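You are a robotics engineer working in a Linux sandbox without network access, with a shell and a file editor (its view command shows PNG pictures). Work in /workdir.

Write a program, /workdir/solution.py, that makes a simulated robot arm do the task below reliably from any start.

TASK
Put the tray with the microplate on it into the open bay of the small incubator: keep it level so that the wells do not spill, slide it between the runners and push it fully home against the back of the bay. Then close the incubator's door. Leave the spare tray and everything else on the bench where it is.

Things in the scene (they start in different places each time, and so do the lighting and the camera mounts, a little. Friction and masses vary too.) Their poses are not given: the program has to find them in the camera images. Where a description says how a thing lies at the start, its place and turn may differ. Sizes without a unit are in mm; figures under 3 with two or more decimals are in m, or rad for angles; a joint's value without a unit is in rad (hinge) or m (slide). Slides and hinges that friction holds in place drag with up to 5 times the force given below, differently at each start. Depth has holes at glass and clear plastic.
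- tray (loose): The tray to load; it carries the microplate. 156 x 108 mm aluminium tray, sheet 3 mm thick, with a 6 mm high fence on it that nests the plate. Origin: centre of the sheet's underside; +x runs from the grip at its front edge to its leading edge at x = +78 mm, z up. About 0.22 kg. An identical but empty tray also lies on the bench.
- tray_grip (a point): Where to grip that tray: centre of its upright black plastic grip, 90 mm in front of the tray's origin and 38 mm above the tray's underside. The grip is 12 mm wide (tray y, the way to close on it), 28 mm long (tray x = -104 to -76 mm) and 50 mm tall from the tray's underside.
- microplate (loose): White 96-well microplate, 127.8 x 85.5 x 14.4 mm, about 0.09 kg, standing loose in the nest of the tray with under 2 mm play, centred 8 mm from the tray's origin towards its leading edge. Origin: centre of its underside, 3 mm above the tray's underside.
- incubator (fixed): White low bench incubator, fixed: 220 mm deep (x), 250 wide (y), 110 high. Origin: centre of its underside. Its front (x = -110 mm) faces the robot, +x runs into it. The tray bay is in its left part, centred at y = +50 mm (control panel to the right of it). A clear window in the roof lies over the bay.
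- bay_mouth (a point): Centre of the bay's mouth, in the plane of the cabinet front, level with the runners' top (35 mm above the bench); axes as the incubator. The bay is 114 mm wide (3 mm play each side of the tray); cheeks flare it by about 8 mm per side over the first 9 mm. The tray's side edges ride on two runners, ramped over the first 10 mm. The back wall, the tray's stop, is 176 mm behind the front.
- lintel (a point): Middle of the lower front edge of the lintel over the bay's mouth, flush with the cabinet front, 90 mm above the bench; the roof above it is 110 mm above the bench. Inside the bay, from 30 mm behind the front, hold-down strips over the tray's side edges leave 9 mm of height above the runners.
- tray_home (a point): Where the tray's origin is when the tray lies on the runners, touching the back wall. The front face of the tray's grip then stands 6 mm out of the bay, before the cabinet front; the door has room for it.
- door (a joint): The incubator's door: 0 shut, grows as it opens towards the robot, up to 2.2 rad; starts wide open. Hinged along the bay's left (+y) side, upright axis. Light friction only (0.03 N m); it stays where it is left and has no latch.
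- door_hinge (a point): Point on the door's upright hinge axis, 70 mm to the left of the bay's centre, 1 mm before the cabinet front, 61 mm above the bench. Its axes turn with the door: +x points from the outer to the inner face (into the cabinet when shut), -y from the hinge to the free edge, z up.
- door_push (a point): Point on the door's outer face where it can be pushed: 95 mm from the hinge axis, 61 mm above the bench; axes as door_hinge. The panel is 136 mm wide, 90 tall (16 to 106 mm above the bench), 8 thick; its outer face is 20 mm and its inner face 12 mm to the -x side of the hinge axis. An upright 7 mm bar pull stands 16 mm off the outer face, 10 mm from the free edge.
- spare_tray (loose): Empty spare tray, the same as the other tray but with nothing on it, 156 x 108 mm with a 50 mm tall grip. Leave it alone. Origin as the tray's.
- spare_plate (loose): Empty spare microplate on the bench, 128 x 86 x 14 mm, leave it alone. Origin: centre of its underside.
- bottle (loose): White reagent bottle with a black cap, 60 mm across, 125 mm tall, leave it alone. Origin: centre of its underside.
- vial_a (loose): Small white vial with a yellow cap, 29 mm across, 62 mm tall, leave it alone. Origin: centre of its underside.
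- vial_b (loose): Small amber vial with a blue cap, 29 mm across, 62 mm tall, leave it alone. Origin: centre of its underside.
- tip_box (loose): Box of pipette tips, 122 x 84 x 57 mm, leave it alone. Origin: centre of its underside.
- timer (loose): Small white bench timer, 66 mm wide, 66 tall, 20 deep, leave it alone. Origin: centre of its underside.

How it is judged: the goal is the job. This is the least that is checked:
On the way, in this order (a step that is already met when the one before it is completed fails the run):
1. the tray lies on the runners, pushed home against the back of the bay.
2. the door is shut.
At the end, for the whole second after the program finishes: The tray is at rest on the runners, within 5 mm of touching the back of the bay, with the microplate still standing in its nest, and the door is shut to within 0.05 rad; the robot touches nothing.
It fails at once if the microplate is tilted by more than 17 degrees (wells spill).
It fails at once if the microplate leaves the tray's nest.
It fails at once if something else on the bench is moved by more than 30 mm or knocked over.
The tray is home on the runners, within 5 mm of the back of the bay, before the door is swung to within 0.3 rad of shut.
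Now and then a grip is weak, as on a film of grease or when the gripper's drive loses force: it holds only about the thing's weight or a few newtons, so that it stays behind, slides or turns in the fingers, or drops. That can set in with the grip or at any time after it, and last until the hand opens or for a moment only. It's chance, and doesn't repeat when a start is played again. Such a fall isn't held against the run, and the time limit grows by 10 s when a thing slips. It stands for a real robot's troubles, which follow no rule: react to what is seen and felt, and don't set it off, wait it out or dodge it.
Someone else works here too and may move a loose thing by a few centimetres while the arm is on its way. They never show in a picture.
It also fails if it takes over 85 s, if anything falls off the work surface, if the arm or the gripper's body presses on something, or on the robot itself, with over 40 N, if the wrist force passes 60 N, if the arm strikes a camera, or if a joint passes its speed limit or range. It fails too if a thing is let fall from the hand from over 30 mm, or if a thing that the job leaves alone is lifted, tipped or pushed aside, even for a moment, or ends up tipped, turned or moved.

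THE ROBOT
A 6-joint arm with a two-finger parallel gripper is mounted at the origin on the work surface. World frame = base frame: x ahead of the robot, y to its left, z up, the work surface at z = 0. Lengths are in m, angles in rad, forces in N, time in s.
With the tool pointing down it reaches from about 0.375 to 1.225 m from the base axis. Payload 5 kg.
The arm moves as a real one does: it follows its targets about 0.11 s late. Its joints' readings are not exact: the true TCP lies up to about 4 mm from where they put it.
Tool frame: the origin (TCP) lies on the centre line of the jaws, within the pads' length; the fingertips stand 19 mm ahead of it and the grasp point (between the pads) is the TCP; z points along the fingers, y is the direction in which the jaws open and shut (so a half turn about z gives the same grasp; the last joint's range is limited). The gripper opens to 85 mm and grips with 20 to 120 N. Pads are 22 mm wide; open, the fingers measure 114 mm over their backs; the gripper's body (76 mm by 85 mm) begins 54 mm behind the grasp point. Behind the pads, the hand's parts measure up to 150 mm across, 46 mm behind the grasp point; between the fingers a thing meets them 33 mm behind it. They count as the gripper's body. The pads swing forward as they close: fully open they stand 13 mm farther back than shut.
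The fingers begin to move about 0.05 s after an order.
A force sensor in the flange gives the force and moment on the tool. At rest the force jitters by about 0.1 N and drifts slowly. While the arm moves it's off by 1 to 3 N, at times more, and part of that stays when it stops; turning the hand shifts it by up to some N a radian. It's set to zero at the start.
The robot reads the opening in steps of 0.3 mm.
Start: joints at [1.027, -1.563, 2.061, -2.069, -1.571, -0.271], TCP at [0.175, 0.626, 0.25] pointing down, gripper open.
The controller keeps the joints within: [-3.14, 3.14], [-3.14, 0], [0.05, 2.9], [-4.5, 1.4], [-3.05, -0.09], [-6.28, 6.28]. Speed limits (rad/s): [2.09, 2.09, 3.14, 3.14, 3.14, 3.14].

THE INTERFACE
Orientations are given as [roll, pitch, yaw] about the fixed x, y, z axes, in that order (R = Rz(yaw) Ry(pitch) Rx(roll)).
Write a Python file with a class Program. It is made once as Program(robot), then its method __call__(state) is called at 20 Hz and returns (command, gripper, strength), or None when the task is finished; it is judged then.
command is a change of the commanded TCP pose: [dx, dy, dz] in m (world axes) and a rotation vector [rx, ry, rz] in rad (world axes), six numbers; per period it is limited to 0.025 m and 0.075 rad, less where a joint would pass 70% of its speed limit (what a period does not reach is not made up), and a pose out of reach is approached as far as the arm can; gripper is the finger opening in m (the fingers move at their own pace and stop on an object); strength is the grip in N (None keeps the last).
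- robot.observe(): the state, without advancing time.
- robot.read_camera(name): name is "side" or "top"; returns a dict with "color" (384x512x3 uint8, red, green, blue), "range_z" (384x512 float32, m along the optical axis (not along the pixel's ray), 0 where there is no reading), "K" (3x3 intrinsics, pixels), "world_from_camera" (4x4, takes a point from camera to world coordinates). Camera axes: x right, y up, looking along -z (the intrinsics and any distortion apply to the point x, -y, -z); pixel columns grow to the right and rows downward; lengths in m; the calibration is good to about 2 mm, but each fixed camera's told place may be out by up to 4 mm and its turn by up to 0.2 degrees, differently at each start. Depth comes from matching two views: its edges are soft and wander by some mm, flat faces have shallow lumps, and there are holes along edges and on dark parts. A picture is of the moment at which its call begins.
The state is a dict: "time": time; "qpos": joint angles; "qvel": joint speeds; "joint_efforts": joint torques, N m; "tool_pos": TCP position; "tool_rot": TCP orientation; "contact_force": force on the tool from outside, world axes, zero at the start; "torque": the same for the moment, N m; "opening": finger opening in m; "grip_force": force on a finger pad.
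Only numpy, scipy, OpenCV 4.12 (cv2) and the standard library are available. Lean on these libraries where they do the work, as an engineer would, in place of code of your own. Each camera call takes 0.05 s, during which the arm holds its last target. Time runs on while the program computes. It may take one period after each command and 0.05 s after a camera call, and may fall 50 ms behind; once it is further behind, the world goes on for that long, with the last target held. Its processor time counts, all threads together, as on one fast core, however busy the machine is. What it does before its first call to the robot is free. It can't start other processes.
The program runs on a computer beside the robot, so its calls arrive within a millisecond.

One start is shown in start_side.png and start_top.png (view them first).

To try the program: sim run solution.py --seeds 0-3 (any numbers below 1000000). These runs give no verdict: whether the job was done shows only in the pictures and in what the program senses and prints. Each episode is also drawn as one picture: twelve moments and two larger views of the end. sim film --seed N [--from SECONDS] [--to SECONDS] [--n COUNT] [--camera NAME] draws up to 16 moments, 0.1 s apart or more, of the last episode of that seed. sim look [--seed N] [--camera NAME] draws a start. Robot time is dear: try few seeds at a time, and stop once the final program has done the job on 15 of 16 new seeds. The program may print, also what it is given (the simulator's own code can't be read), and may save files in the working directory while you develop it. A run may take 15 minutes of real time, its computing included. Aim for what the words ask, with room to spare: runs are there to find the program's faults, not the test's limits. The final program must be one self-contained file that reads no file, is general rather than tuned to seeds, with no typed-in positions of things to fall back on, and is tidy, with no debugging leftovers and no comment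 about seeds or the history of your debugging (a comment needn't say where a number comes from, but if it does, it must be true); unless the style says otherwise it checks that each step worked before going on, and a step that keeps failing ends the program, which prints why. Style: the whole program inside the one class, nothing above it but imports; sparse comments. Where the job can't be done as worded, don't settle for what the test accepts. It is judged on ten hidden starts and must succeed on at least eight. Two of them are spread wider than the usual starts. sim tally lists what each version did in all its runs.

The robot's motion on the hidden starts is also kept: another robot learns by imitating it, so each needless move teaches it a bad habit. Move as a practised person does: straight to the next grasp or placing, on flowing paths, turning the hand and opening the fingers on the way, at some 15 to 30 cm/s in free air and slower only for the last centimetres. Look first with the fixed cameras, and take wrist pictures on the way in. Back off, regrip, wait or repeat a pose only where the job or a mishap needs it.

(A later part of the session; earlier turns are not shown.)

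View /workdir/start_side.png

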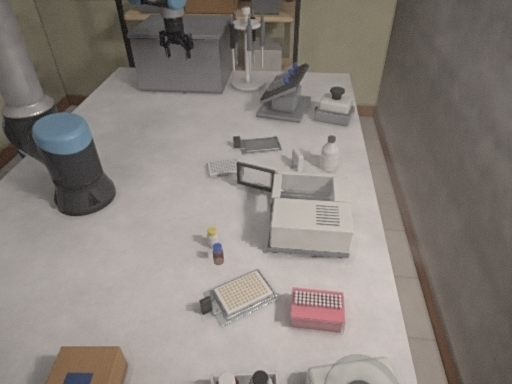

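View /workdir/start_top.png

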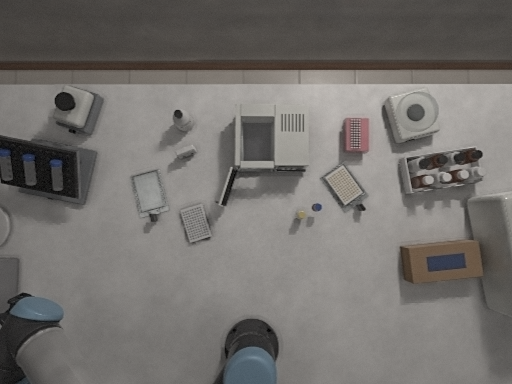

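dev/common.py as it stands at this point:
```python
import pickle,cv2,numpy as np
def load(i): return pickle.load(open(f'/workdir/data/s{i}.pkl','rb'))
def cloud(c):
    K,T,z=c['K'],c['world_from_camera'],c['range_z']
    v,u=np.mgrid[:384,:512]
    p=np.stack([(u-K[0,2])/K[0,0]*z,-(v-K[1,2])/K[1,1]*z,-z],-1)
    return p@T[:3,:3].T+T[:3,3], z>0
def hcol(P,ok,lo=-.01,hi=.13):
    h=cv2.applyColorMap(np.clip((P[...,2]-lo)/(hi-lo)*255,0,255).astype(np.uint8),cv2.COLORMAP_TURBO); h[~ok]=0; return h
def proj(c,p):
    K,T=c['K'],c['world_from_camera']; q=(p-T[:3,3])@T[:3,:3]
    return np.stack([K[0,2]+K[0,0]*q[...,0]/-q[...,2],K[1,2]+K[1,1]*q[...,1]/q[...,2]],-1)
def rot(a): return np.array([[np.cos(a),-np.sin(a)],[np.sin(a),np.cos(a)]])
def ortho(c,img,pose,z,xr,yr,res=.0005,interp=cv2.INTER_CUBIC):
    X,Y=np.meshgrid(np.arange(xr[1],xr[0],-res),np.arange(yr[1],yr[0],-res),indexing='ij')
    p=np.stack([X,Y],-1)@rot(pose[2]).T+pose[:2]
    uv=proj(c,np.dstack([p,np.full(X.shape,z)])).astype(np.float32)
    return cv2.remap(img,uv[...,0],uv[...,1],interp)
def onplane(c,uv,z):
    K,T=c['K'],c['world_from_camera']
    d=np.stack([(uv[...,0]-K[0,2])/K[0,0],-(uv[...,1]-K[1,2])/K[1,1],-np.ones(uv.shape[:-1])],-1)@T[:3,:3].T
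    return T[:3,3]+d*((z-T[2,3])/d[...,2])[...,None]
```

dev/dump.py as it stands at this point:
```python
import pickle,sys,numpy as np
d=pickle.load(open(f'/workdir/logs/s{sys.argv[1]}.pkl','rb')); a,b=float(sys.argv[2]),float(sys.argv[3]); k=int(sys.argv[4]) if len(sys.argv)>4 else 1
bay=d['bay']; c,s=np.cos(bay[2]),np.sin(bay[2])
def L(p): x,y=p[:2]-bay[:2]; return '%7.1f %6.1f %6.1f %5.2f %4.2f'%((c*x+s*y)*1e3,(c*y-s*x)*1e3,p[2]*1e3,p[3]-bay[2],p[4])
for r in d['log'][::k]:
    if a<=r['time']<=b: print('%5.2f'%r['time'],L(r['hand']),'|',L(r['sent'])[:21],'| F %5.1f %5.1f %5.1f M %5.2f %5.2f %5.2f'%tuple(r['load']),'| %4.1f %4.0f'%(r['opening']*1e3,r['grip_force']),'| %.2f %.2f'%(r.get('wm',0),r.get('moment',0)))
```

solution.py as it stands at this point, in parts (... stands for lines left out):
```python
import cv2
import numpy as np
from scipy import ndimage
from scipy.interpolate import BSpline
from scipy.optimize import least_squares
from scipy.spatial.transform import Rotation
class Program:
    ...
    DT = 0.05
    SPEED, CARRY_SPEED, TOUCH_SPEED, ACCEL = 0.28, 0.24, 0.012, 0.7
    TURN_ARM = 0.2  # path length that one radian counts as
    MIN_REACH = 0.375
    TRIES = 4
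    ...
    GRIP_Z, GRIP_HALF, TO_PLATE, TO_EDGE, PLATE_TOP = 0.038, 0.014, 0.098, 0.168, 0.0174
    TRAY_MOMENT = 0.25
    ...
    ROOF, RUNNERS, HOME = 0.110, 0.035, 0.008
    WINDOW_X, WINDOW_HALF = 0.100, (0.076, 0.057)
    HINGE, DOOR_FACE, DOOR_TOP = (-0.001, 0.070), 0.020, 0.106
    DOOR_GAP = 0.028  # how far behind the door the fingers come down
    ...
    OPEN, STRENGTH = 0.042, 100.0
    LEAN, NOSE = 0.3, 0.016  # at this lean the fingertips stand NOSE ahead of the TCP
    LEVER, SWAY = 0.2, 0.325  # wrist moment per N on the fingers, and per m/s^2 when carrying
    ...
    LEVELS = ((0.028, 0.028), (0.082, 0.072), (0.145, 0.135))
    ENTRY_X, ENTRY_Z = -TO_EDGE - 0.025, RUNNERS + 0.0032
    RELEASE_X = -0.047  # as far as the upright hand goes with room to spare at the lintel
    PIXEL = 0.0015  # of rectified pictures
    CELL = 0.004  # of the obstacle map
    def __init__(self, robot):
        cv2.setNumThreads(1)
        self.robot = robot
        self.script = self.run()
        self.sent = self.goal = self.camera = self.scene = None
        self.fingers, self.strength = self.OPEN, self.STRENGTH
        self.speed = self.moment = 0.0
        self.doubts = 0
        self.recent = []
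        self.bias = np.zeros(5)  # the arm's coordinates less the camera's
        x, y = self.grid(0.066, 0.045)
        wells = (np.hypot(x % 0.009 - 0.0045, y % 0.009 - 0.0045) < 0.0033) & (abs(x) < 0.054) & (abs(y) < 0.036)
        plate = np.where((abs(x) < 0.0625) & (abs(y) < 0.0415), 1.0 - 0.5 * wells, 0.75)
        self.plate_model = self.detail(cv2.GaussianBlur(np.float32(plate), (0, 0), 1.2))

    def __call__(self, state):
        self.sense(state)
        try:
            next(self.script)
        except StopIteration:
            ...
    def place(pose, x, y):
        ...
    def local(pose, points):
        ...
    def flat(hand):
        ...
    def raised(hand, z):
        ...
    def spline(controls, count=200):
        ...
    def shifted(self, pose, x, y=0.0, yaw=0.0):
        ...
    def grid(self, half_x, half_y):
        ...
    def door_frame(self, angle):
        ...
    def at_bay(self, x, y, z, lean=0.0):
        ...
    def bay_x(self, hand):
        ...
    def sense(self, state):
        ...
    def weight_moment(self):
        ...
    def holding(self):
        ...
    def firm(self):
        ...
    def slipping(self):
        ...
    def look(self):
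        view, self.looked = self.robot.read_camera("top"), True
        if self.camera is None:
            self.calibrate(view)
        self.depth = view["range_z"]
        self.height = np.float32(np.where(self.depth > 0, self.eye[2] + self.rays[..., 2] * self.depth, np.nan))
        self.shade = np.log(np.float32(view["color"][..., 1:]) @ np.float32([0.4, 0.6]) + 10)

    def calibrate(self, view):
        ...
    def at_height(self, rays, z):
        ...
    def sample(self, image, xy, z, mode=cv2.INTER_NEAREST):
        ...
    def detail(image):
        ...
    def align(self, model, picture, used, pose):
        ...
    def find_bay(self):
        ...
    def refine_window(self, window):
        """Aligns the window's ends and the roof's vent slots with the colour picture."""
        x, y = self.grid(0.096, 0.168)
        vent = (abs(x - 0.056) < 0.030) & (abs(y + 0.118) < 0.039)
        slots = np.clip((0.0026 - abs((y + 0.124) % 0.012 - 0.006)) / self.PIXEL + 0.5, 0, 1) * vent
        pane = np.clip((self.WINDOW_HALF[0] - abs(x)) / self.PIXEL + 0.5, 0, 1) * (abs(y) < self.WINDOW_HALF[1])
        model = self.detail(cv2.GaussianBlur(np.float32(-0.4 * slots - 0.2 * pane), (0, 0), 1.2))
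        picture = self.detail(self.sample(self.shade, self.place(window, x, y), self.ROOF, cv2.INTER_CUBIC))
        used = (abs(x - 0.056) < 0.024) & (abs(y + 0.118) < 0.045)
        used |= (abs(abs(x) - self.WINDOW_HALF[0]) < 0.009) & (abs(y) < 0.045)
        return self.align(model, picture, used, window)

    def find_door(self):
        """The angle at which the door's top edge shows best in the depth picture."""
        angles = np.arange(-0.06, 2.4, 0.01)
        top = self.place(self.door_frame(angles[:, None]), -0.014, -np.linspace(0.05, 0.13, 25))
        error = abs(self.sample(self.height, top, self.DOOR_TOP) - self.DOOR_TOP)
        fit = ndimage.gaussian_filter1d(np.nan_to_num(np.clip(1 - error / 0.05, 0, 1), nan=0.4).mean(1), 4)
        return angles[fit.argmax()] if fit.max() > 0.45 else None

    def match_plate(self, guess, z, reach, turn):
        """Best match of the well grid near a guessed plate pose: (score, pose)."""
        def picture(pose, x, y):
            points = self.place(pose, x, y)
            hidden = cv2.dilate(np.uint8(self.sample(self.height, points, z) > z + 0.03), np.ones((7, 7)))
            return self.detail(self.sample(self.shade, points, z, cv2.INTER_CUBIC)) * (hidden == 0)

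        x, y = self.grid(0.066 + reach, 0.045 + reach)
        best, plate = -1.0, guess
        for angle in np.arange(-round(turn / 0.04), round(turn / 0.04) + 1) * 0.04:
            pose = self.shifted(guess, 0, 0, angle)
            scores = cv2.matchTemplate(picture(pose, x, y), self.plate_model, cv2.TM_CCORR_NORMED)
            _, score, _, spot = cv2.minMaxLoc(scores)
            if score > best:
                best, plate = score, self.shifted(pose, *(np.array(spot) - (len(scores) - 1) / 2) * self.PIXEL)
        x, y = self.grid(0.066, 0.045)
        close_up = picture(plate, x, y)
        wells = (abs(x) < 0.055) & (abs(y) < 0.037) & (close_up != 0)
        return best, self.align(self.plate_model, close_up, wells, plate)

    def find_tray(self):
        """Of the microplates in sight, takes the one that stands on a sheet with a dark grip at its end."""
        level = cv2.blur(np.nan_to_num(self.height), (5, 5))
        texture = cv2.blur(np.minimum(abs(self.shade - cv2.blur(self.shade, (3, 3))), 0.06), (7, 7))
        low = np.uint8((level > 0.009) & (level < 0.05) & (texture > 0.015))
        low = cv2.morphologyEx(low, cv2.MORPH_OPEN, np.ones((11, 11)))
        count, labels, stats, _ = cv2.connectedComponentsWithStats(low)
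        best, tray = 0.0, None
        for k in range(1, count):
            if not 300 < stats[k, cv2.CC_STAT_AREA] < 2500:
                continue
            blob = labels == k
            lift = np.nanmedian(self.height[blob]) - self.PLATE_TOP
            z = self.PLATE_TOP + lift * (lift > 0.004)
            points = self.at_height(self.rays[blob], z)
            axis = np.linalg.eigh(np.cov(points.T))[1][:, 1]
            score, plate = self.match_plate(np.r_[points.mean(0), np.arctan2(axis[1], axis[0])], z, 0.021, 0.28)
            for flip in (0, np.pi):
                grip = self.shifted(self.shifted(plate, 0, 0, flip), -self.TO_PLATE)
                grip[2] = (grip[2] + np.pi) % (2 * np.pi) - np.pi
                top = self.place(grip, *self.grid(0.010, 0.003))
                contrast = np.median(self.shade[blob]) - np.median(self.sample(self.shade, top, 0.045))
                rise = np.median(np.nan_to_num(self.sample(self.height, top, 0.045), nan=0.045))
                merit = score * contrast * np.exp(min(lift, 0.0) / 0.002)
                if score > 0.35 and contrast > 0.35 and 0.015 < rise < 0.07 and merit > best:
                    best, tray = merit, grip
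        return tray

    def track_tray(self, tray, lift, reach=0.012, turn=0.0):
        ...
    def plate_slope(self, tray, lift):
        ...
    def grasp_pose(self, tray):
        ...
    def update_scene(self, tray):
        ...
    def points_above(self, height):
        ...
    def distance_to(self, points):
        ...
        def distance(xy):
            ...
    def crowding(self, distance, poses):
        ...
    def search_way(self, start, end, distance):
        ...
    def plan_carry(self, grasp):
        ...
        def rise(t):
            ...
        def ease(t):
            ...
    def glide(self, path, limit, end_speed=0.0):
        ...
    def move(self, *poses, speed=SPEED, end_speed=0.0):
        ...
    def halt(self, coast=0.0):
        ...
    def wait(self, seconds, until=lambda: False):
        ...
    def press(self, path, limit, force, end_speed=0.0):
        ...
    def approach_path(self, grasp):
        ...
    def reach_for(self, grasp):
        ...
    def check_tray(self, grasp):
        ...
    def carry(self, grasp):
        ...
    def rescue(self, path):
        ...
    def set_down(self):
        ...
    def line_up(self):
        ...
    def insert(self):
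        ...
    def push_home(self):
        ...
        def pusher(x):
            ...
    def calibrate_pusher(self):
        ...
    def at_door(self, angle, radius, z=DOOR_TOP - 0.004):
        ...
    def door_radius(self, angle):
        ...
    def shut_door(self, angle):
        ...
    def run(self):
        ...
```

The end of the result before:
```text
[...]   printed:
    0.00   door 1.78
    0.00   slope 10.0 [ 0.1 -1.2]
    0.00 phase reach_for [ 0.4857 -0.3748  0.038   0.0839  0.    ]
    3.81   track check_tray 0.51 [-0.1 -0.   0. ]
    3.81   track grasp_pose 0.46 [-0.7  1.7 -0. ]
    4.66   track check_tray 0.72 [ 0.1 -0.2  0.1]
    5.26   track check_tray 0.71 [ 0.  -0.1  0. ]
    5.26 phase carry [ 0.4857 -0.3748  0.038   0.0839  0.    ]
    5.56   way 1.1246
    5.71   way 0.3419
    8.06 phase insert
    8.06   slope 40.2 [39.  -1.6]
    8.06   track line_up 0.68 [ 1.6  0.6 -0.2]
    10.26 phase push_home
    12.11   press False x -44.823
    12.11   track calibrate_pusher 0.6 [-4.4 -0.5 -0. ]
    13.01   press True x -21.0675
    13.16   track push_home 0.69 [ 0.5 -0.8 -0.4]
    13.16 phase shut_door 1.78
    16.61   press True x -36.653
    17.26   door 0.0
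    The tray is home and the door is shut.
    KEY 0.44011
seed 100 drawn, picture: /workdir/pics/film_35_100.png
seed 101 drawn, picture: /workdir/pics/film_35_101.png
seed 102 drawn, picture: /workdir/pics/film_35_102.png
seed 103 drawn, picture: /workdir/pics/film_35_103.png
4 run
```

```bash
cd /workdir; cat > dev/t7.py <<'E'
import sys; sys.path.insert(0,'/workdir')
from common import *
from solution import Program
np.set_printoptions(precision=2,suppress=True,linewidth=200)
class R:
    def read_camera(s,n): return s.v
tiles=[]
for i in (100,103,7):
    d=pickle.load(open(f'logs/s{i}.pkl','rb')); r=R(); r.v=d['pics'][0][2]; p=Program(r); p.look(); p.bay=p.find_bay()
    row=[]
    for t,n,v in d['pics'][-4:-1]:
        r.v=v; p.look(); st=[l for l in d['log'] if l['time']==t][0]; h=st['hand']
        x0=p.local(p.bay,h)[0]+(.098 if h[4]<.1 else .128)
        pose=p.shifted(p.bay,x0); z=.0174+(h[2]-.038 if h[4]<.1 else .035)
        print(i,t,'hand',np.array(p.local(p.bay,h))*1e3,h[2])
        for turn in (0,.02,.08):
            for da in ((0,-.015,.015) if turn==0 else (0,)):
                sc,q=p.match_plate(p.shifted(pose,0,0,da),z,.024,turn); print('    ',turn,da,round(sc,3),np.array(p.local(p.bay,q))*1e3-[98,0],round((q[2]-p.bay[2])*57.3,2))
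        row.append(ortho(v,v['color'][...,::-1],pose,z,(-.11,.11),(-.1,.1),.0004))
    tiles.append(np.hstack(row))
cv2.imwrite('pics/a.png',np.vstack(tiles))
E
python3 dev/t7.py; python3 dev/dump.py 100 7.6 8.9
```

View /workdir/pics/a.png

```text
100 8.1 hand [-193.8    -2.42] 0.0794418032086403
     0 0 0.547 [-187.62   -8.92] 1.33
     0 -0.015 0.487 [-187.62   -8.93] 1.38
     0 0.015 0.579 [-187.6    -8.93] 1.4
     0.02 0 0.547 [-187.62   -8.92] 1.33
     0.08 0 0.562 [-187.62   -8.93] 1.3
100 12.15 hand [-50.98   7.96] 0.07202301076001028
     0 0 0.476 [-11.98  -0.  ] 0.0
     0 -0.015 0.46 [-11.98  -0.13] -0.86
     0 0.015 0.471 [-11.98   0.13] 0.86
     0.02 0 0.476 [-11.98  -0.  ] 0.0
     0.08 0 0.476 [-11.98  -0.  ] 0.0
100 13.7 hand [-23.74   7.9 ] 0.07198734213536792
     0 0 0.592 [ 7.98 -0.61] -0.0
     0 -0.015 0.576 [ 7.97 -0.67] 0.09
     0 0.015 0.579 [ 7.97 -0.69] 0.11
     0.02 0 0.592 [ 7.98 -0.61] -0.0
     0.08 0 0.592 [ 7.98 -0.61] -0.0
103 8.0583 hand [-193.68   -2.34] 0.07818439601285986
     0 0 0.673 [-192.08   -2.08] -0.14
     0 -0.015 0.67 [-192.1    -2.18] -0.18
     0 0.015 0.641 [-192.1    -2.13] -0.23
     0.02 0 0.673 [-192.08   -2.08] -0.14
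     0.08 0 0.673 [-192.08   -2.08] -0.14
103 12.1083 hand [-46.42  -0.5 ] 0.07200026398285535
     0 0 0.603 [-19.2   -0.48] -0.0
     0 -0.015 0.595 [-19.21  -0.65] 0.02
     0 0.015 0.585 [-19.22  -0.64] -0.02
     0.02 0 0.603 [-19.2   -0.48] -0.0
     0.08 0 0.603 [-19.2   -0.48] -0.0
103 13.1583 hand [-19.84  -0.55] 0.07201011767729662
     0 0 0.701 [ 8.45 -1.52] -0.45
     0 -0.015 0.703 [ 8.46 -1.53] -0.33
     0 0.015 0.665 [ 8.47 -1.51] -0.41
     0.02 0 0.701 [ 8.45 -1.52] -0.45
     0.08 0 0.701 [ 8.45 -1.52] -0.45
7 5.2 hand [-196.18    2.82] 0.07602832171503521
     0 0 0.655 [-195.72   -2.63] -1.09
     0 -0.015 0.677 [-195.7    -2.58] -1.1
     0 0.015 0.603 [-195.74   -2.63] -1.09
     0.02 0 0.655 [-195.72   -2.63] -1.09
     0.08 0 0.655 [-195.72   -2.63] -1.09
7 9.3 hand [-45.07   1.75] 0.07207109515195542
     0 0 0.638 [-22.03  -1.73] 0.57
     0 -0.015 0.61 [-22.06  -1.71] 0.54
     0 0.015 0.643 [-22.03  -1.74] 0.55
     0.02 0 0.638 [-22.03  -1.73] 0.57
     0.08 0 0.638 [-22.03  -1.73] 0.57
7 10.1 hand [-19.52   1.79] 0.07196429463132913
     0 0 0.673 [ 4.42 -0.21] 1.21
     0 -0.015 0.611 [ 4.42 -0.21] 1.19
     0 0.015 0.7 [ 4.4  -0.21] 1.2
     0.02 0 0.673 [ 4.42 -0.21] 1.21
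     0.08 0 0.673 [ 4.42 -0.21] 1.21
 7.60  -196.1  -28.3  119.7  0.05 -0.00 |  -194.6  -15.3  119.1 | F  -4.3   2.4  -3.3 M  0.18  0.34 -0.02 | 10.6   97 | 0.36 0.35
 7.65  -195.6  -22.8  119.7  0.04 -0.00 |  -194.4  -13.5  115.9 | F  -5.8   1.9  -3.3 M  0.21  0.34 -0.02 | 10.6   97 | 0.37 0.35
 7.70  -195.2  -18.9  119.3  0.03 -0.00 |  -194.2  -11.7  110.8 | F  -5.5   1.7  -2.5 M  0.17  0.34 -0.02 | 10.6   97 | 0.36 0.35
 7.75  -194.8  -16.1  117.8  0.03 -0.00 |  -194.0   -9.8  103.9 | F  -4.9   1.0  -1.8 M  0.07  0.34 -0.04 | 10.6   97 | 0.34 0.35
 7.80  -194.5  -13.9  114.7  0.02 0.00 |  -193.8   -7.7   95.4 | F  -5.3   1.7  -0.8 M  0.08  0.33 -0.03 | 10.6   97 | 0.35 0.35
 7.85  -194.2  -11.9  109.8  0.02 0.00 |  -193.6   -5.8   87.7 | F  -5.1   1.5  -1.3 M  0.02  0.34 -0.05 | 10.6   97 | 0.33 0.35
 7.90  -194.0   -9.9  103.2  0.02 0.00 |  -193.4   -3.9   81.9 | F  -4.8   1.0  -1.4 M  0.04  0.37 -0.05 | 10.6   97 | 0.35 0.35
 7.95  -193.9   -7.9   95.8  0.01 -0.00 |  -193.2   -2.1   78.0 | F  -4.6   1.8  -1.7 M -0.02  0.37 -0.04 | 10.6   97 | 0.38 0.35
 8.00  -193.7   -6.0   89.0  0.01 -0.00 |  -193.1   -0.5   76.4 | F  -5.0   2.6  -3.7 M  0.05  0.36 -0.04 | 10.6   97 | 0.36 0.35
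 8.05  -193.8   -4.1   83.3  0.01 -0.00 |  -193.0   -0.0   76.2 | F  -5.0   2.6  -3.6 M  0.03  0.39 -0.05 | 10.6   97 | 0.38 0.36
 8.10  -193.8   -2.4   79.4  0.00 -0.00 |  -190.9    2.6   76.2 | F  -5.9   0.8  -4.4 M  0.08  0.41 -0.03 | 10.6   97 | 0.38 0.36
 8.20  -193.5   -0.4   76.5  0.00 -0.00 |  -189.2    4.4   76.2 | F  -5.8   0.8  -3.2 M -0.06  0.46 -0.06 | 10.6   97 | 0.39 0.37
 8.25  -192.7    0.9   76.0 -0.00 -0.00 |  -187.3    6.0   76.2 | F  -6.1   1.2  -2.7 M  0.01  0.45 -0.04 | 10.6   97 | 0.41 0.37
 8.30  -191.3    2.5   75.9 -0.00 -0.00 |  -185.2    7.3   76.2 | F  -5.3   1.9  -3.7 M  0.05  0.42 -0.05 | 10.6   97 | 0.36 0.37
 8.35  -189.6    4.2   75.9 -0.01 -0.00 |  -182.8    7.9   76.2 | F  -5.6   0.8  -3.4 M  0.05  0.37 -0.04 | 10.6   97 | 0.38 0.37
 8.40  -187.7    5.7   75.9 -0.01 -0.00 |  -180.3    8.0   76.2 | F  -5.4   1.9  -3.1 M  0.08  0.40 -0.04 | 10.6   97 | 0.34 0.37
 8.45  -185.6    6.8   75.9 -0.01 -0.00 |  -177.8    8.0   76.2 | F  -5.4   1.8  -3.5 M  0.09  0.39 -0.04 | 10.6   97 | 0.37 0.37
 8.50  -183.3    7.5   76.0 -0.01 -0.00 |  -175.3    8.0   76.2 | F  -5.8   1.9  -3.1 M  0.08  0.40 -0.05 | 10.6   97 | 0.37 0.37
 8.55  -180.8    7.8   76.0 -0.01 -0.00 |  -172.8    8.0   76.2 | F  -6.0   1.4  -2.9 M  0.03  0.36 -0.03 | 10.6   97 | 0.38 0.37
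 8.60  -178.4    7.9   76.0 -0.01 -0.00 |  -170.3    8.0   76.2 | F  -5.8   2.3  -3.5 M  0.09  0.35 -0.04 | 10.6   97 | 0.35 0.37
 8.65  -175.9    8.0   76.0 -0.01 -0.00 |  -167.8    8.0   76.2 | F  -6.2   2.7  -3.7 M  0.06  0.38 -0.04 | 10.6   97 | 0.35 0.36
 8.70  -173.4    8.0   76.0 -0.01 -0.00 |  -165.3    8.0   76.2 | F  -5.4   2.2  -3.3 M  0.06  0.38 -0.05 | 10.6   97 | 0.38 0.36
 8.75  -170.9    8.0   76.0 -0.01 -0.00 |  -162.8    8.0   76.2 | F  -4.9   1.4  -3.9 M  0.00  0.36 -0.05 | 10.6   97 | 0.38 0.36
 8.80  -168.4    8.0   76.0 -0.01 -0.00 |  -160.3    8.0   76.2 | F  -5.5   1.7  -3.9 M  0.05  0.37 -0.07 | 10.6   97 | 0.36 0.36
 8.85  -165.9    8.0   76.0 -0.01 -0.00 |  -157.8    8.0   76.2 | F  -5.9   1.1  -4.3 M  0.01  0.36 -0.07 | 10.6   97 | 0.37 0.36
 8.90  -163.4    8.0   76.0 -0.01 -0.00 |  -155.3    8.0   76.2 | F  -6.1   2.0  -3.1 M  0.05  0.36 -0.05 | 10.6   97 | 0.36 0.36
```

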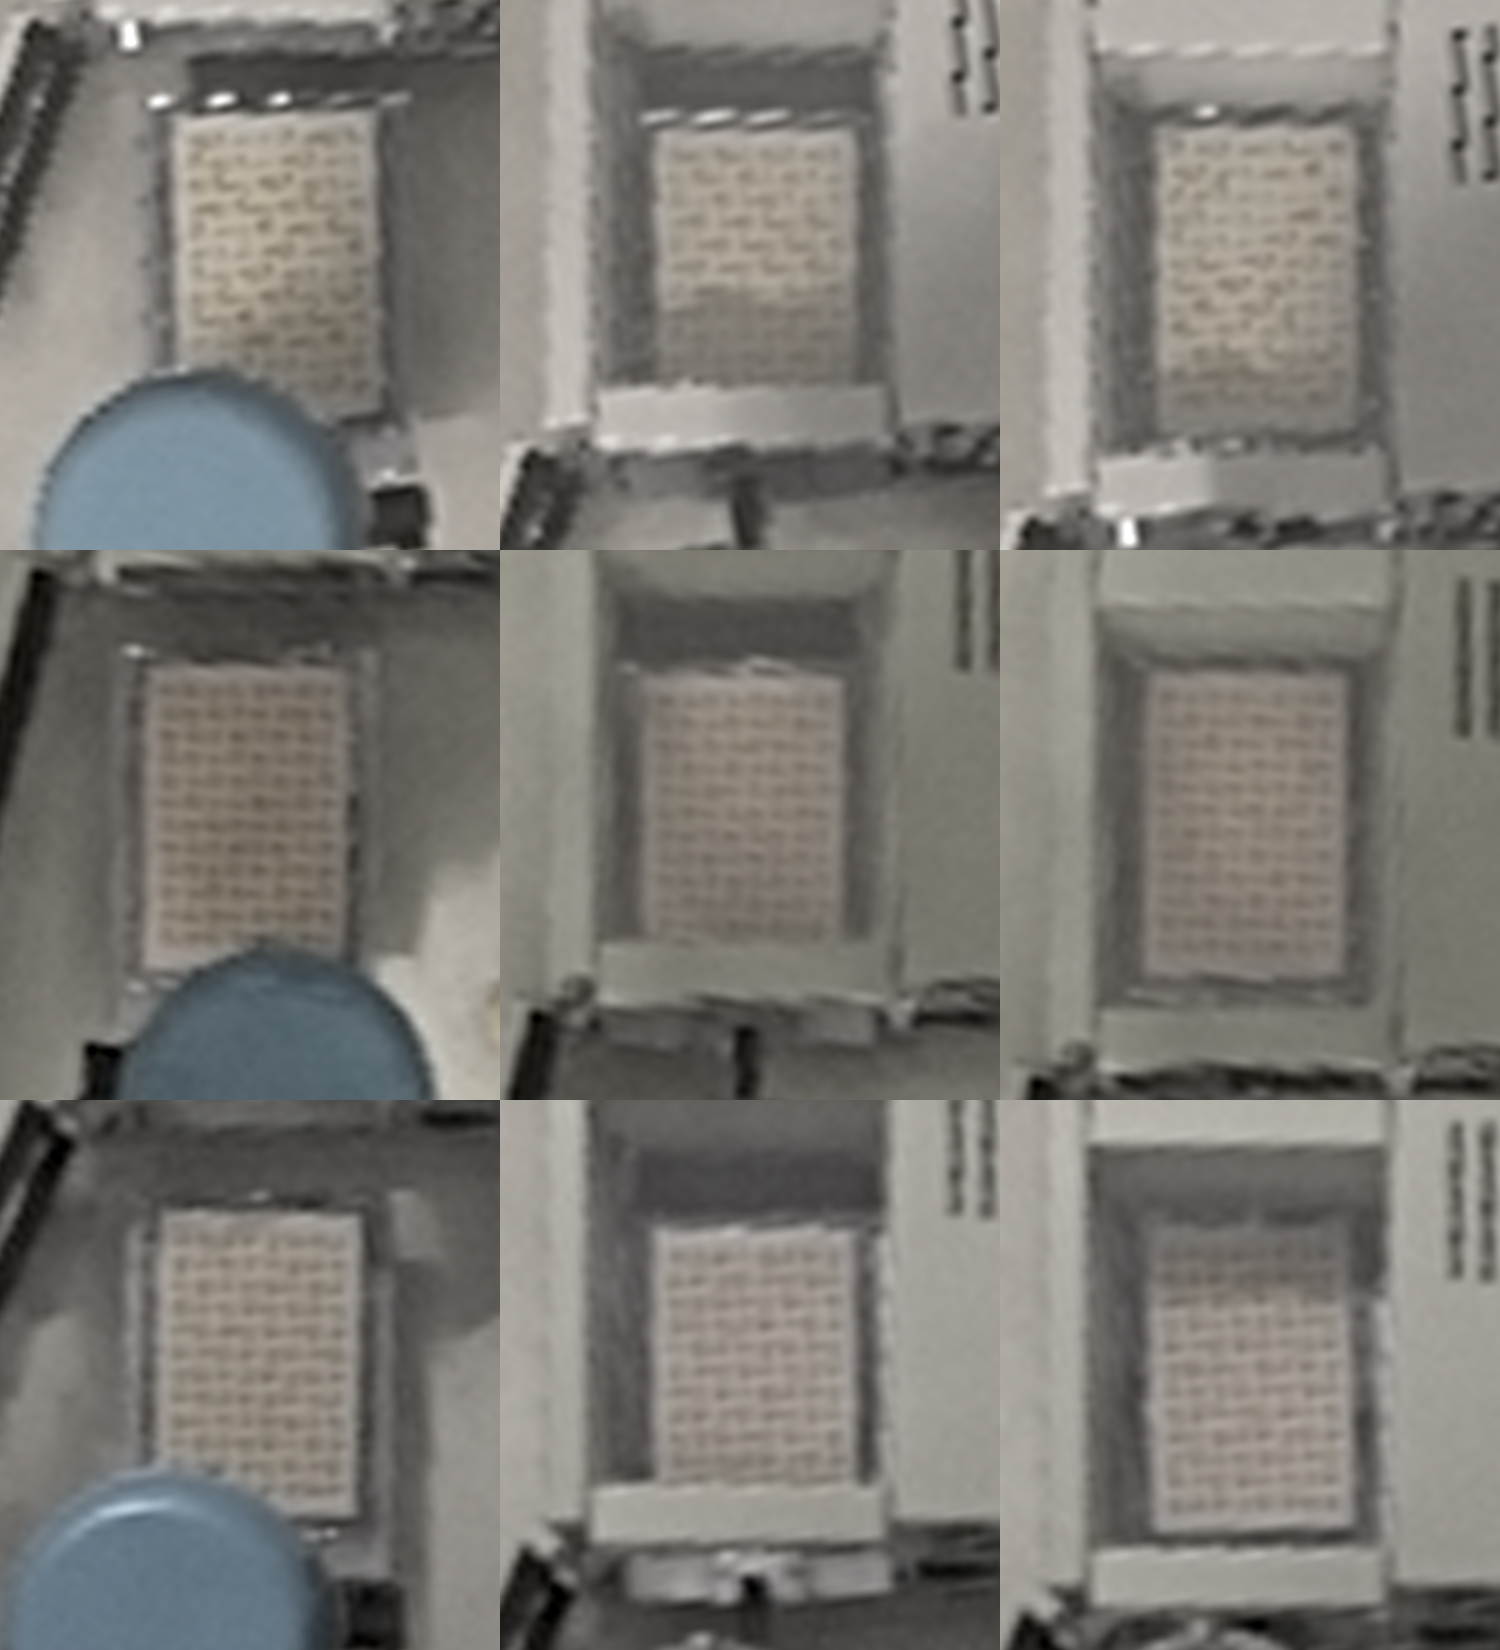

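```bash
cd /workdir; python3 - <<'E'
s=open('solution.py').read()
def rep(a,b):
    global s
    assert s.count(a)==1,(s.count(a),a)
    s=s.replace(a,b)
rep('''        wells = (np.hypot(x % 0.009 - 0.0045, y % 0.009 - 0.0045) < 0.0033) & (abs(x) < 0.054) & (abs(y) < 0.036)
''','''        self.well_area = (abs(x) < 0.0541) & (abs(y) < 0.0361)
        wells = (np.hypot(x % 0.009 - 0.0045, y % 0.009 - 0.0045) < 0.0033) & (abs(x) < 0.054) & (abs(y) < 0.036)
''')
rep('''        self.shade = np.log(np.float32(view["color"][..., 1:]) @ np.float32([0.4, 0.6]) + 10)
''','''        colour = np.float32(view["color"]) + 10
        self.shade = np.log(colour @ np.float32([0.0, 0.4, 0.6]))
        self.tint = np.log(colour @ np.float32([0.5, 0.5, 0.0]) / colour[..., 2])
''')
a=s.index("    def match_plate"); b=s.index("    def find_tray")
s=s[:a]+'''    def match_plate(self, guess, z, reach, turn):
        """Best match of the well grid near a guessed plate pose: (score, pose)."""
        def picture(pose, x, y):
            points = self.place(pose, x, y)
            seen = cv2.dilate(np.uint8(self.sample(self.height, points, z) > z + 0.03), np.ones((7, 7))) == 0
            return self.detail(self.sample(self.shade, points, z, cv2.INTER_CUBIC)) * seen, seen

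        x, y = self.grid(0.066 + reach, 0.045 + reach)
        matches = []
        for angle in np.arange(-round(turn / 0.04), round(turn / 0.04) + 1) * 0.04:
            pose = self.shifted(guess, 0, 0, angle)
            shade, seen = picture(pose, x, y)
            matches.append((cv2.matchTemplate(shade, self.plate_model, cv2.TM_CCORR_NORMED), pose, seen))
        scores, pose, seen = max(matches, key=lambda match: match[0].max())
        # The grid also fits one well off; the outline of the filled wells' tint settles that.
        tint = self.sample(self.tint, self.place(pose, x, y), z, cv2.INTER_LINEAR)
        weight = np.float32(seen)
        tint = (tint - cv2.GaussianBlur(tint * weight, (0, 0), 5) / (cv2.GaussianBlur(weight, (0, 0), 5) + 1e-6)) * weight
        outline = cv2.matchTemplate(np.clip(tint, -0.06, 0.06), self.tint_model, cv2.TM_CCORR)
        self.parts = scores, outline
        _, _, _, spot = cv2.minMaxLoc(scores + self.W * outline)
        plate = self.shifted(pose, *(np.array(spot) - (len(scores) - 1) / 2) * self.PIXEL)
        close_up, seen = picture(plate, *self.grid(0.066, 0.045))
        return scores[spot[::-1]], self.align(self.plate_model, close_up, self.well_area & seen, plate)

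'''+s[b:]
rep('''(0, 0), 1.2))

    def __call__''','''(0, 0), 1.2))
        area = np.float32(self.well_area)
        self.tint_model = area - cv2.GaussianBlur(area, (0, 0), 5)
        self.tint_model /= (self.tint_model ** 2).sum()
        self.W = 0

    def __call__''')
open('dev/sol_try.py','w').write(s)
E
cat > dev/t8.py <<'E'
import glob
from common import *
from sol_try import Program
np.set_printoptions(precision=2,suppress=True,linewidth=200)
class R:
    def read_camera(s,n): return s.v
rows=[]
for f in sorted(glob.glob('logs/s*.pkl')):
    d=pickle.load(open(f,'rb')); r=R(); r.v=d['pics'][0][2]; p=Program(r); p.look(); p.bay=p.find_bay(); g=p.find_tray(); p.W=4
    for k,(t,n,v) in enumerate(d['pics'][:-1]):
        st=[l for l in d['log'] if l['time']==t][0]; h=st['hand']
        if k<4: pose=p.shifted(g,.098); z=.0174; kind='pick'
        elif h[4]>.25 and h[2]<.08: pose=p.shifted(p.bay,p.local(p.bay,h)[0]+.128); z=.0524; kind='bay'
        elif st['opening']<.013 and h[2]>.07 and h[4]<.05: pose=p.shifted(h[[0,1,3]],.098); z=h[2]-.038+.0174; kind='held'
        else: continue
        r.v=v; p.look(); sc,q=p.match_plate(pose,z,.03,.04); S,O=p.parts
        j,i=np.unravel_index((S+4*O).argmax(),S.shape)
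        def alt(M): 
            o=[]
            for dj,di in ((0,6),(0,-6),(6,0),(-6,0)): o.append(M[j,i]-M[j+dj-1:j+dj+2,i+di-1:i+di+2].max())
            return np.array(o)
        print(f[5:-4],kind,t.__round__(1),round(sc,2),'S',alt(S),'O %.3f'%O[j,i],alt(4*O),'min',alt(S+4*O).min().round(2),np.array(p.local(pose,q))*1e3) if alt(S).min()<.13 or alt(S+4*O).min()<.25 else 0
        rows.append((alt(S).min(),alt(S+4*O).min(),alt(S+8*O).min()))
print(len(rows),np.min(rows,0),np.median(rows,0))
E
python3 dev/t8.py
```

```text
s0 pick 0.0 0.73 S [0.18 0.24 0.26 0.27] O 0.011 [0.03 0.03 0.   0.01] min 0.21 [-0.03  0.01]
s0 pick 1.8 0.73 S [0.19 0.25 0.26 0.27] O 0.011 [ 0.03  0.03 -0.    0.01] min 0.22 [-0.01  0.02]
s0 pick 2.6 0.66 S [0.15 0.15 0.26 0.24] O 0.009 [0.01 0.01 0.   0.01] min 0.16 [0.04 0.1 ]
s0 pick 3.2 0.66 S [0.14 0.15 0.25 0.24] O 0.009 [0.01 0.01 0.   0.01] min 0.15 [-0.02  0.1 ]
s0 held 12.2 0.6 S [0.11 0.13 0.26 0.13] O 0.009 [ 0.02  0.02  0.   -0.  ] min 0.13 [-0.89 -2.38]
s0 bay 16.3 0.6 S [0.07 0.09 0.25 0.26] O 0.008 [0.01 0.   0.   0.01] min 0.09 [ 3.86 -1.12]
s0 bay 17.2 0.67 S [0.19 0.2  0.22 0.21] O 0.011 [0.02 0.02 0.01 0.02] min 0.22 [ 5.18 -2.23]
s1 pick 0.0 0.73 S [0.21 0.24 0.43 0.32] O 0.012 [ 0.02  0.03 -0.    0.02] min 0.24 [0.02 0.07]
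s1 pick 1.8 0.71 S [0.21 0.22 0.42 0.32] O 0.012 [ 0.03  0.03 -0.    0.02] min 0.24 [0.01 0.04]
s1 pick 2.6 0.7 S [0.19 0.22 0.37 0.31] O 0.010 [ 0.02  0.03 -0.01  0.01] min 0.22 [0.1  0.04]
s1 pick 3.2 0.69 S [0.18 0.17 0.37 0.3 ] O 0.008 [ 0.01  0.02 -0.01  0.01] min 0.19 [ 0.07 -0.03]
s1 held 8.8 0.59 S [0.08 0.11 0.31 0.17] O 0.005 [-0.01 -0.   -0.01 -0.01] min 0.08 [-0.36 -2.17]
s1 bay 12.9 0.54 S [0.01 0.07 0.24 0.24] O 0.007 [ 0.    0.01 -0.    0.  ] min 0.01 [-1.97 -0.97]
s1 bay 13.8 0.68 S [0.18 0.19 0.28 0.24] O 0.011 [ 0.02  0.03 -0.    0.  ] min 0.2 [-0.82 -1.56]
s100 pick 0.0 0.66 S [0.33 0.3  0.24 0.12] O 0.015 [0.03 0.02 0.   0.02] min 0.15 [ 0.03 -0.  ]
s100 pick 3.4 0.59 S [0.2  0.18 0.22 0.1 ] O 0.014 [0.03 0.02 0.01 0.02] min 0.13 [ 0.04 -0.12]
s100 pick 4.2 0.64 S [0.26 0.24 0.23 0.12] O 0.017 [0.04 0.03 0.01 0.02] min 0.16 [-0.01 -0.06]
s100 pick 4.8 0.64 S [0.26 0.24 0.24 0.12] O 0.017 [0.04 0.03 0.01 0.02] min 0.16 [ 0.01 -0.12]
s100 held 8.1 0.55 S [0.09 0.13 0.25 0.18] O 0.013 [0.02 0.02 0.02 0.02] min 0.1 [ 6.16 -6.91]
s100 bay 12.2 0.47 S [-0.    0.06  0.21  0.21] O 0.007 [0.01 0.01 0.   0.01] min 0.01 [-0.26 -0.4 ]
s100 bay 13.7 0.59 S [0.17 0.17 0.22 0.24] O 0.011 [0.01 0.02 0.01 0.01] min 0.19 [ 1.72 -0.61]
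s101 pick 0.0 0.77 S [0.37 0.34 0.25 0.21] O 0.016 [0.04 0.03 0.02 0.02] min 0.24 [-0.02  0.01]
s101 pick 1.4 0.77 S [0.37 0.35 0.25 0.21] O 0.015 [0.04 0.03 0.02 0.02] min 0.24 [-0.02  0.05]
s101 pick 2.3 0.77 S [0.37 0.33 0.24 0.22] O 0.015 [0.04 0.03 0.02 0.02] min 0.25 [-0.02 -0.02]
s101 pick 2.9 0.77 S [0.37 0.32 0.25 0.21] O 0.015 [0.04 0.03 0.02 0.02] min 0.24 [-0.01  0.01]
s101 held 5.8 0.66 S [0.15 0.17 0.18 0.28] O 0.009 [0.02 0.   0.   0.01] min 0.18 [-1.95 -0.92]
s101 bay 10.0 0.64 S [0.1  0.09 0.24 0.28] O 0.009 [0.01 0.01 0.02 0.02] min 0.1 [-2.72 -1.43]
s102 pick 2.1 0.73 S [0.27 0.23 0.25 0.23] O 0.012 [0.02 0.02 0.03 0.01] min 0.25 [-0.03  0.04]
s102 pick 2.8 0.72 S [0.24 0.21 0.25 0.24] O 0.012 [0.01 0.01 0.02 0.01] min 0.22 [-0.05  0.03]
s102 held 6.3 0.64 S [0.16 0.13 0.14 0.25] O 0.013 [0.02 0.02 0.02 0.02] min 0.15 [-0.7 -1. ]
s102 bay 10.4 0.62 S [0.08 0.1  0.34 0.27] O 0.008 [0.01 0.01 0.   0.02] min 0.09 [ 0.8  -0.94]
s103 pick 0.0 0.72 S [0.3  0.33 0.33 0.12] O 0.015 [0.04 0.03 0.01 0.01] min 0.14 [-0.03  0.03]
s103 pick 3.8 0.51 S [0.2  0.19 0.22 0.08] O 0.007 [ 0.02  0.   -0.   -0.  ] min 0.09 [-0.07 -0.03]
s103 pick 4.7 0.72 S [0.33 0.32 0.32 0.12] O 0.015 [0.05 0.03 0.01 0.02] min 0.15 [ 0.06 -0.04]
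s103 pick 5.3 0.71 S [0.3  0.27 0.32 0.13] O 0.015 [0.04 0.03 0.01 0.02] min 0.16 [ 0.03 -0.06]
s103 held 8.1 0.68 S [0.1  0.11 0.26 0.18] O 0.011 [0.01 0.01 0.01 0.01] min 0.11 [1.59 0.22]
s103 bay 12.1 0.6 S [0.09 0.11 0.27 0.2 ] O 0.008 [0.01 0.01 0.01 0.01] min 0.11 [-2.79 -0.48]
s103 bay 13.2 0.7 S [0.21 0.25 0.26 0.22] O 0.010 [0.02 0.02 0.01 0.01] min 0.23 [-1.7  -1.52]
s11 pick 0.0 0.78 S [0.2  0.22 0.35 0.36] O 0.011 [ 0.02  0.03  0.01 -0.01] min 0.23 [ 0.   -0.01]
s11 pick 3.8 0.53 S [0.1  0.13 0.23 0.26] O 0.006 [-0.    0.    0.   -0.01] min 0.1 [0.25 0.1 ]
s11 pick 4.7 0.58 S [0.1  0.11 0.21 0.22] O 0.006 [-0.01 -0.   -0.    0.  ] min 0.1 [0.08 0.15]
s11 pick 5.2 0.58 S [0.11 0.12 0.21 0.22] O 0.007 [-0.  0. -0.  0.] min 0.12 [0.13 0.09]
s11 held 10.9 0.67 S [0.13 0.12 0.24 0.33] O 0.011 [0.02 0.01 0.01 0.02] min 0.13 [-0.88 -3.16]
s11 bay 15.1 0.57 S [0.06 0.09 0.22 0.24] O 0.009 [0.01 0.01 0.01 0.02] min 0.07 [-0.18 -0.79]
s11 bay 16.1 0.66 S [0.17 0.18 0.24 0.26] O 0.009 [0.01 0.01 0.   0.01] min 0.19 [ 1.47 -1.48]
s2 pick 0.0 0.8 S [0.31 0.29 0.15 0.22] O 0.013 [0.03 0.02 0.   0.01] min 0.17 [-0.04  0.01]
s2 pick 1.6 0.7 S [0.24 0.24 0.14 0.23] O 0.012 [ 0.02  0.01 -0.    0.  ] min 0.14 [-0.1  -0.06]
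s2 pick 2.6 0.7 S [0.24 0.24 0.14 0.24] O 0.012 [ 0.02  0.01 -0.    0.01] min 0.14 [-0.14 -0.05]
s2 pick 3.2 0.79 S [0.31 0.28 0.15 0.22] O 0.013 [0.03 0.02 0.   0.01] min 0.16 [-0.03  0.07]
s2 held 8.1 0.58 S [0.16 0.14 0.23 0.16] O 0.011 [ 0.02  0.02 -0.    0.  ] min 0.16 [-1.12 -3.43]
s2 bay 12.2 0.63 S [0.13 0.13 0.25 0.24] O 0.006 [ 0.01  0.   -0.   -0.  ] min 0.14 [2.57 0.39]
s2 bay 13.2 0.61 S [0.19 0.18 0.23 0.24] O 0.012 [0.02 0.03 0.01 0.01] min 0.21 [3.7  1.19]
s5 pick 0.0 0.74 S [0.21 0.3  0.31 0.16] O 0.013 [0.02 0.02 0.01 0.01] min 0.19 [ 0.01 -0.06]
s5 pick 3.6 0.58 S [0.11 0.15 0.26 0.13] O 0.008 [ 0.   -0.    0.01  0.01] min 0.11 [-0.15  0.13]
s5 pick 4.5 0.7 S [0.18 0.19 0.27 0.16] O 0.011 [0.01 0.02 0.01 0.02] min 0.19 [-0.01 -0.18]
s5 pick 5.2 0.69 S [0.16 0.19 0.28 0.16] O 0.011 [0.01 0.01 0.01 0.02] min 0.18 [-0.01 -0.17]
s5 held 8.0 0.64 S [0.15 0.15 0.28 0.17] O 0.010 [0.02 0.   0.01 0.01] min 0.16 [ 2.55 -2.75]
s5 held 9.5 0.65 S [0.13 0.16 0.31 0.19] O 0.009 [0.02 0.   0.01 0.  ] min 0.15 [ 2.5  -2.92]
s5 bay 13.6 0.59 S [0.12 0.15 0.24 0.21] O 0.007 [0.01 0.01 0.01 0.01] min 0.13 [-2.11  2.38]
s5 bay 14.6 0.67 S [0.18 0.22 0.26 0.24] O 0.010 [0.02 0.02 0.   0.01] min 0.21 [-1.02  2.01]
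s6 pick 0.0 0.77 S [0.28 0.29 0.32 0.19] O 0.011 [0.02 0.02 0.01 0.01] min 0.21 [-0.01 -0.05]
s6 pick 3.5 0.75 S [0.28 0.26 0.33 0.18] O 0.012 [0.02 0.02 0.01 0.01] min 0.2 [-0.02 -0.07]
s6 pick 4.4 0.75 S [0.25 0.26 0.31 0.18] O 0.013 [0.02 0.02 0.02 0.02] min 0.21 [-0.07 -0.1 ]
s6 pick 5.0 0.74 S [0.24 0.24 0.3  0.18] O 0.012 [0.02 0.02 0.02 0.02] min 0.21 [-0.23 -0.06]
s6 held 9.4 0.68 S [0.09 0.12 0.32 0.25] O 0.010 [0.01 0.01 0.01 0.01] min 0.1 [0.99 0.01]
s6 bay 13.5 0.64 S [0.12 0.1  0.28 0.21] O 0.007 [0.01 0.01 0.01 0.01] min 0.11 [-2.42 -1.38]
s6 bay 14.6 0.67 S [0.12 0.15 0.27 0.25] O 0.010 [0.02 0.02 0.01 0.02] min 0.14 [-1.53 -1.24]
s7 pick 0.0 0.75 S [0.3  0.25 0.22 0.33] O 0.013 [0.02 0.01 0.02 0.01] min 0.25 [0.02 0.03]
s7 pick 1.2 0.76 S [0.31 0.26 0.22 0.33] O 0.013 [0.02 0.01 0.02 0.01] min 0.24 [0.02 0.07]
s7 pick 2.0 0.75 S [0.3  0.25 0.22 0.32] O 0.013 [0.02 0.01 0.02 0.01] min 0.24 [0.01 0.04]
s7 pick 2.6 0.74 S [0.27 0.2  0.22 0.32] O 0.012 [0.02 0.01 0.02 0.01] min 0.21 [-0.    0.06]
s7 held 5.2 0.67 S [0.19 0.12 0.19 0.2 ] O 0.011 [0.01 0.01 0.01 0.01] min 0.13 [ 0.54 -4.07]
s7 bay 9.3 0.64 S [0.13 0.15 0.26 0.26] O 0.008 [0.01 0.01 0.01 0.02] min 0.14 [-6.96 -1.73]
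s7 bay 10.1 0.67 S [0.21 0.13 0.3  0.29] O 0.012 [0.01 0.02 0.01 0.02] min 0.15 [-6.06 -0.21]
s9 pick 0.0 0.7 S [0.34 0.33 0.23 0.14] O 0.014 [0.04 0.03 0.   0.03] min 0.18 [-0.    0.04]
s9 pick 3.8 0.4 S [0.2  0.17 0.12 0.03] O 0.007 [ 0.02  0.   -0.01  0.  ] min 0.04 [0.13 0.18]
s9 pick 4.4 0.59 S [0.25 0.23 0.22 0.12] O 0.013 [0.03 0.03 0.   0.01] min 0.13 [0.12 0.09]
s9 pick 5.3 0.69 S [0.34 0.3  0.23 0.14] O 0.014 [0.04 0.04 0.01 0.02] min 0.18 [-0.04  0.01]
s9 held 8.6 0.6 S [0.2  0.16 0.34 0.12] O 0.010 [ 0.03  0.01  0.02 -0.  ] min 0.15 [ 3.1  -1.06]
s9 held 11.3 0.37 S [0.22 0.25 0.2  0.1 ] O 0.005 [0.02 0.01 0.   0.  ] min 0.1 [ 3.24 -1.6 ]
84 [-0.    0.01  0.01] [0.14 0.16 0.18]
```

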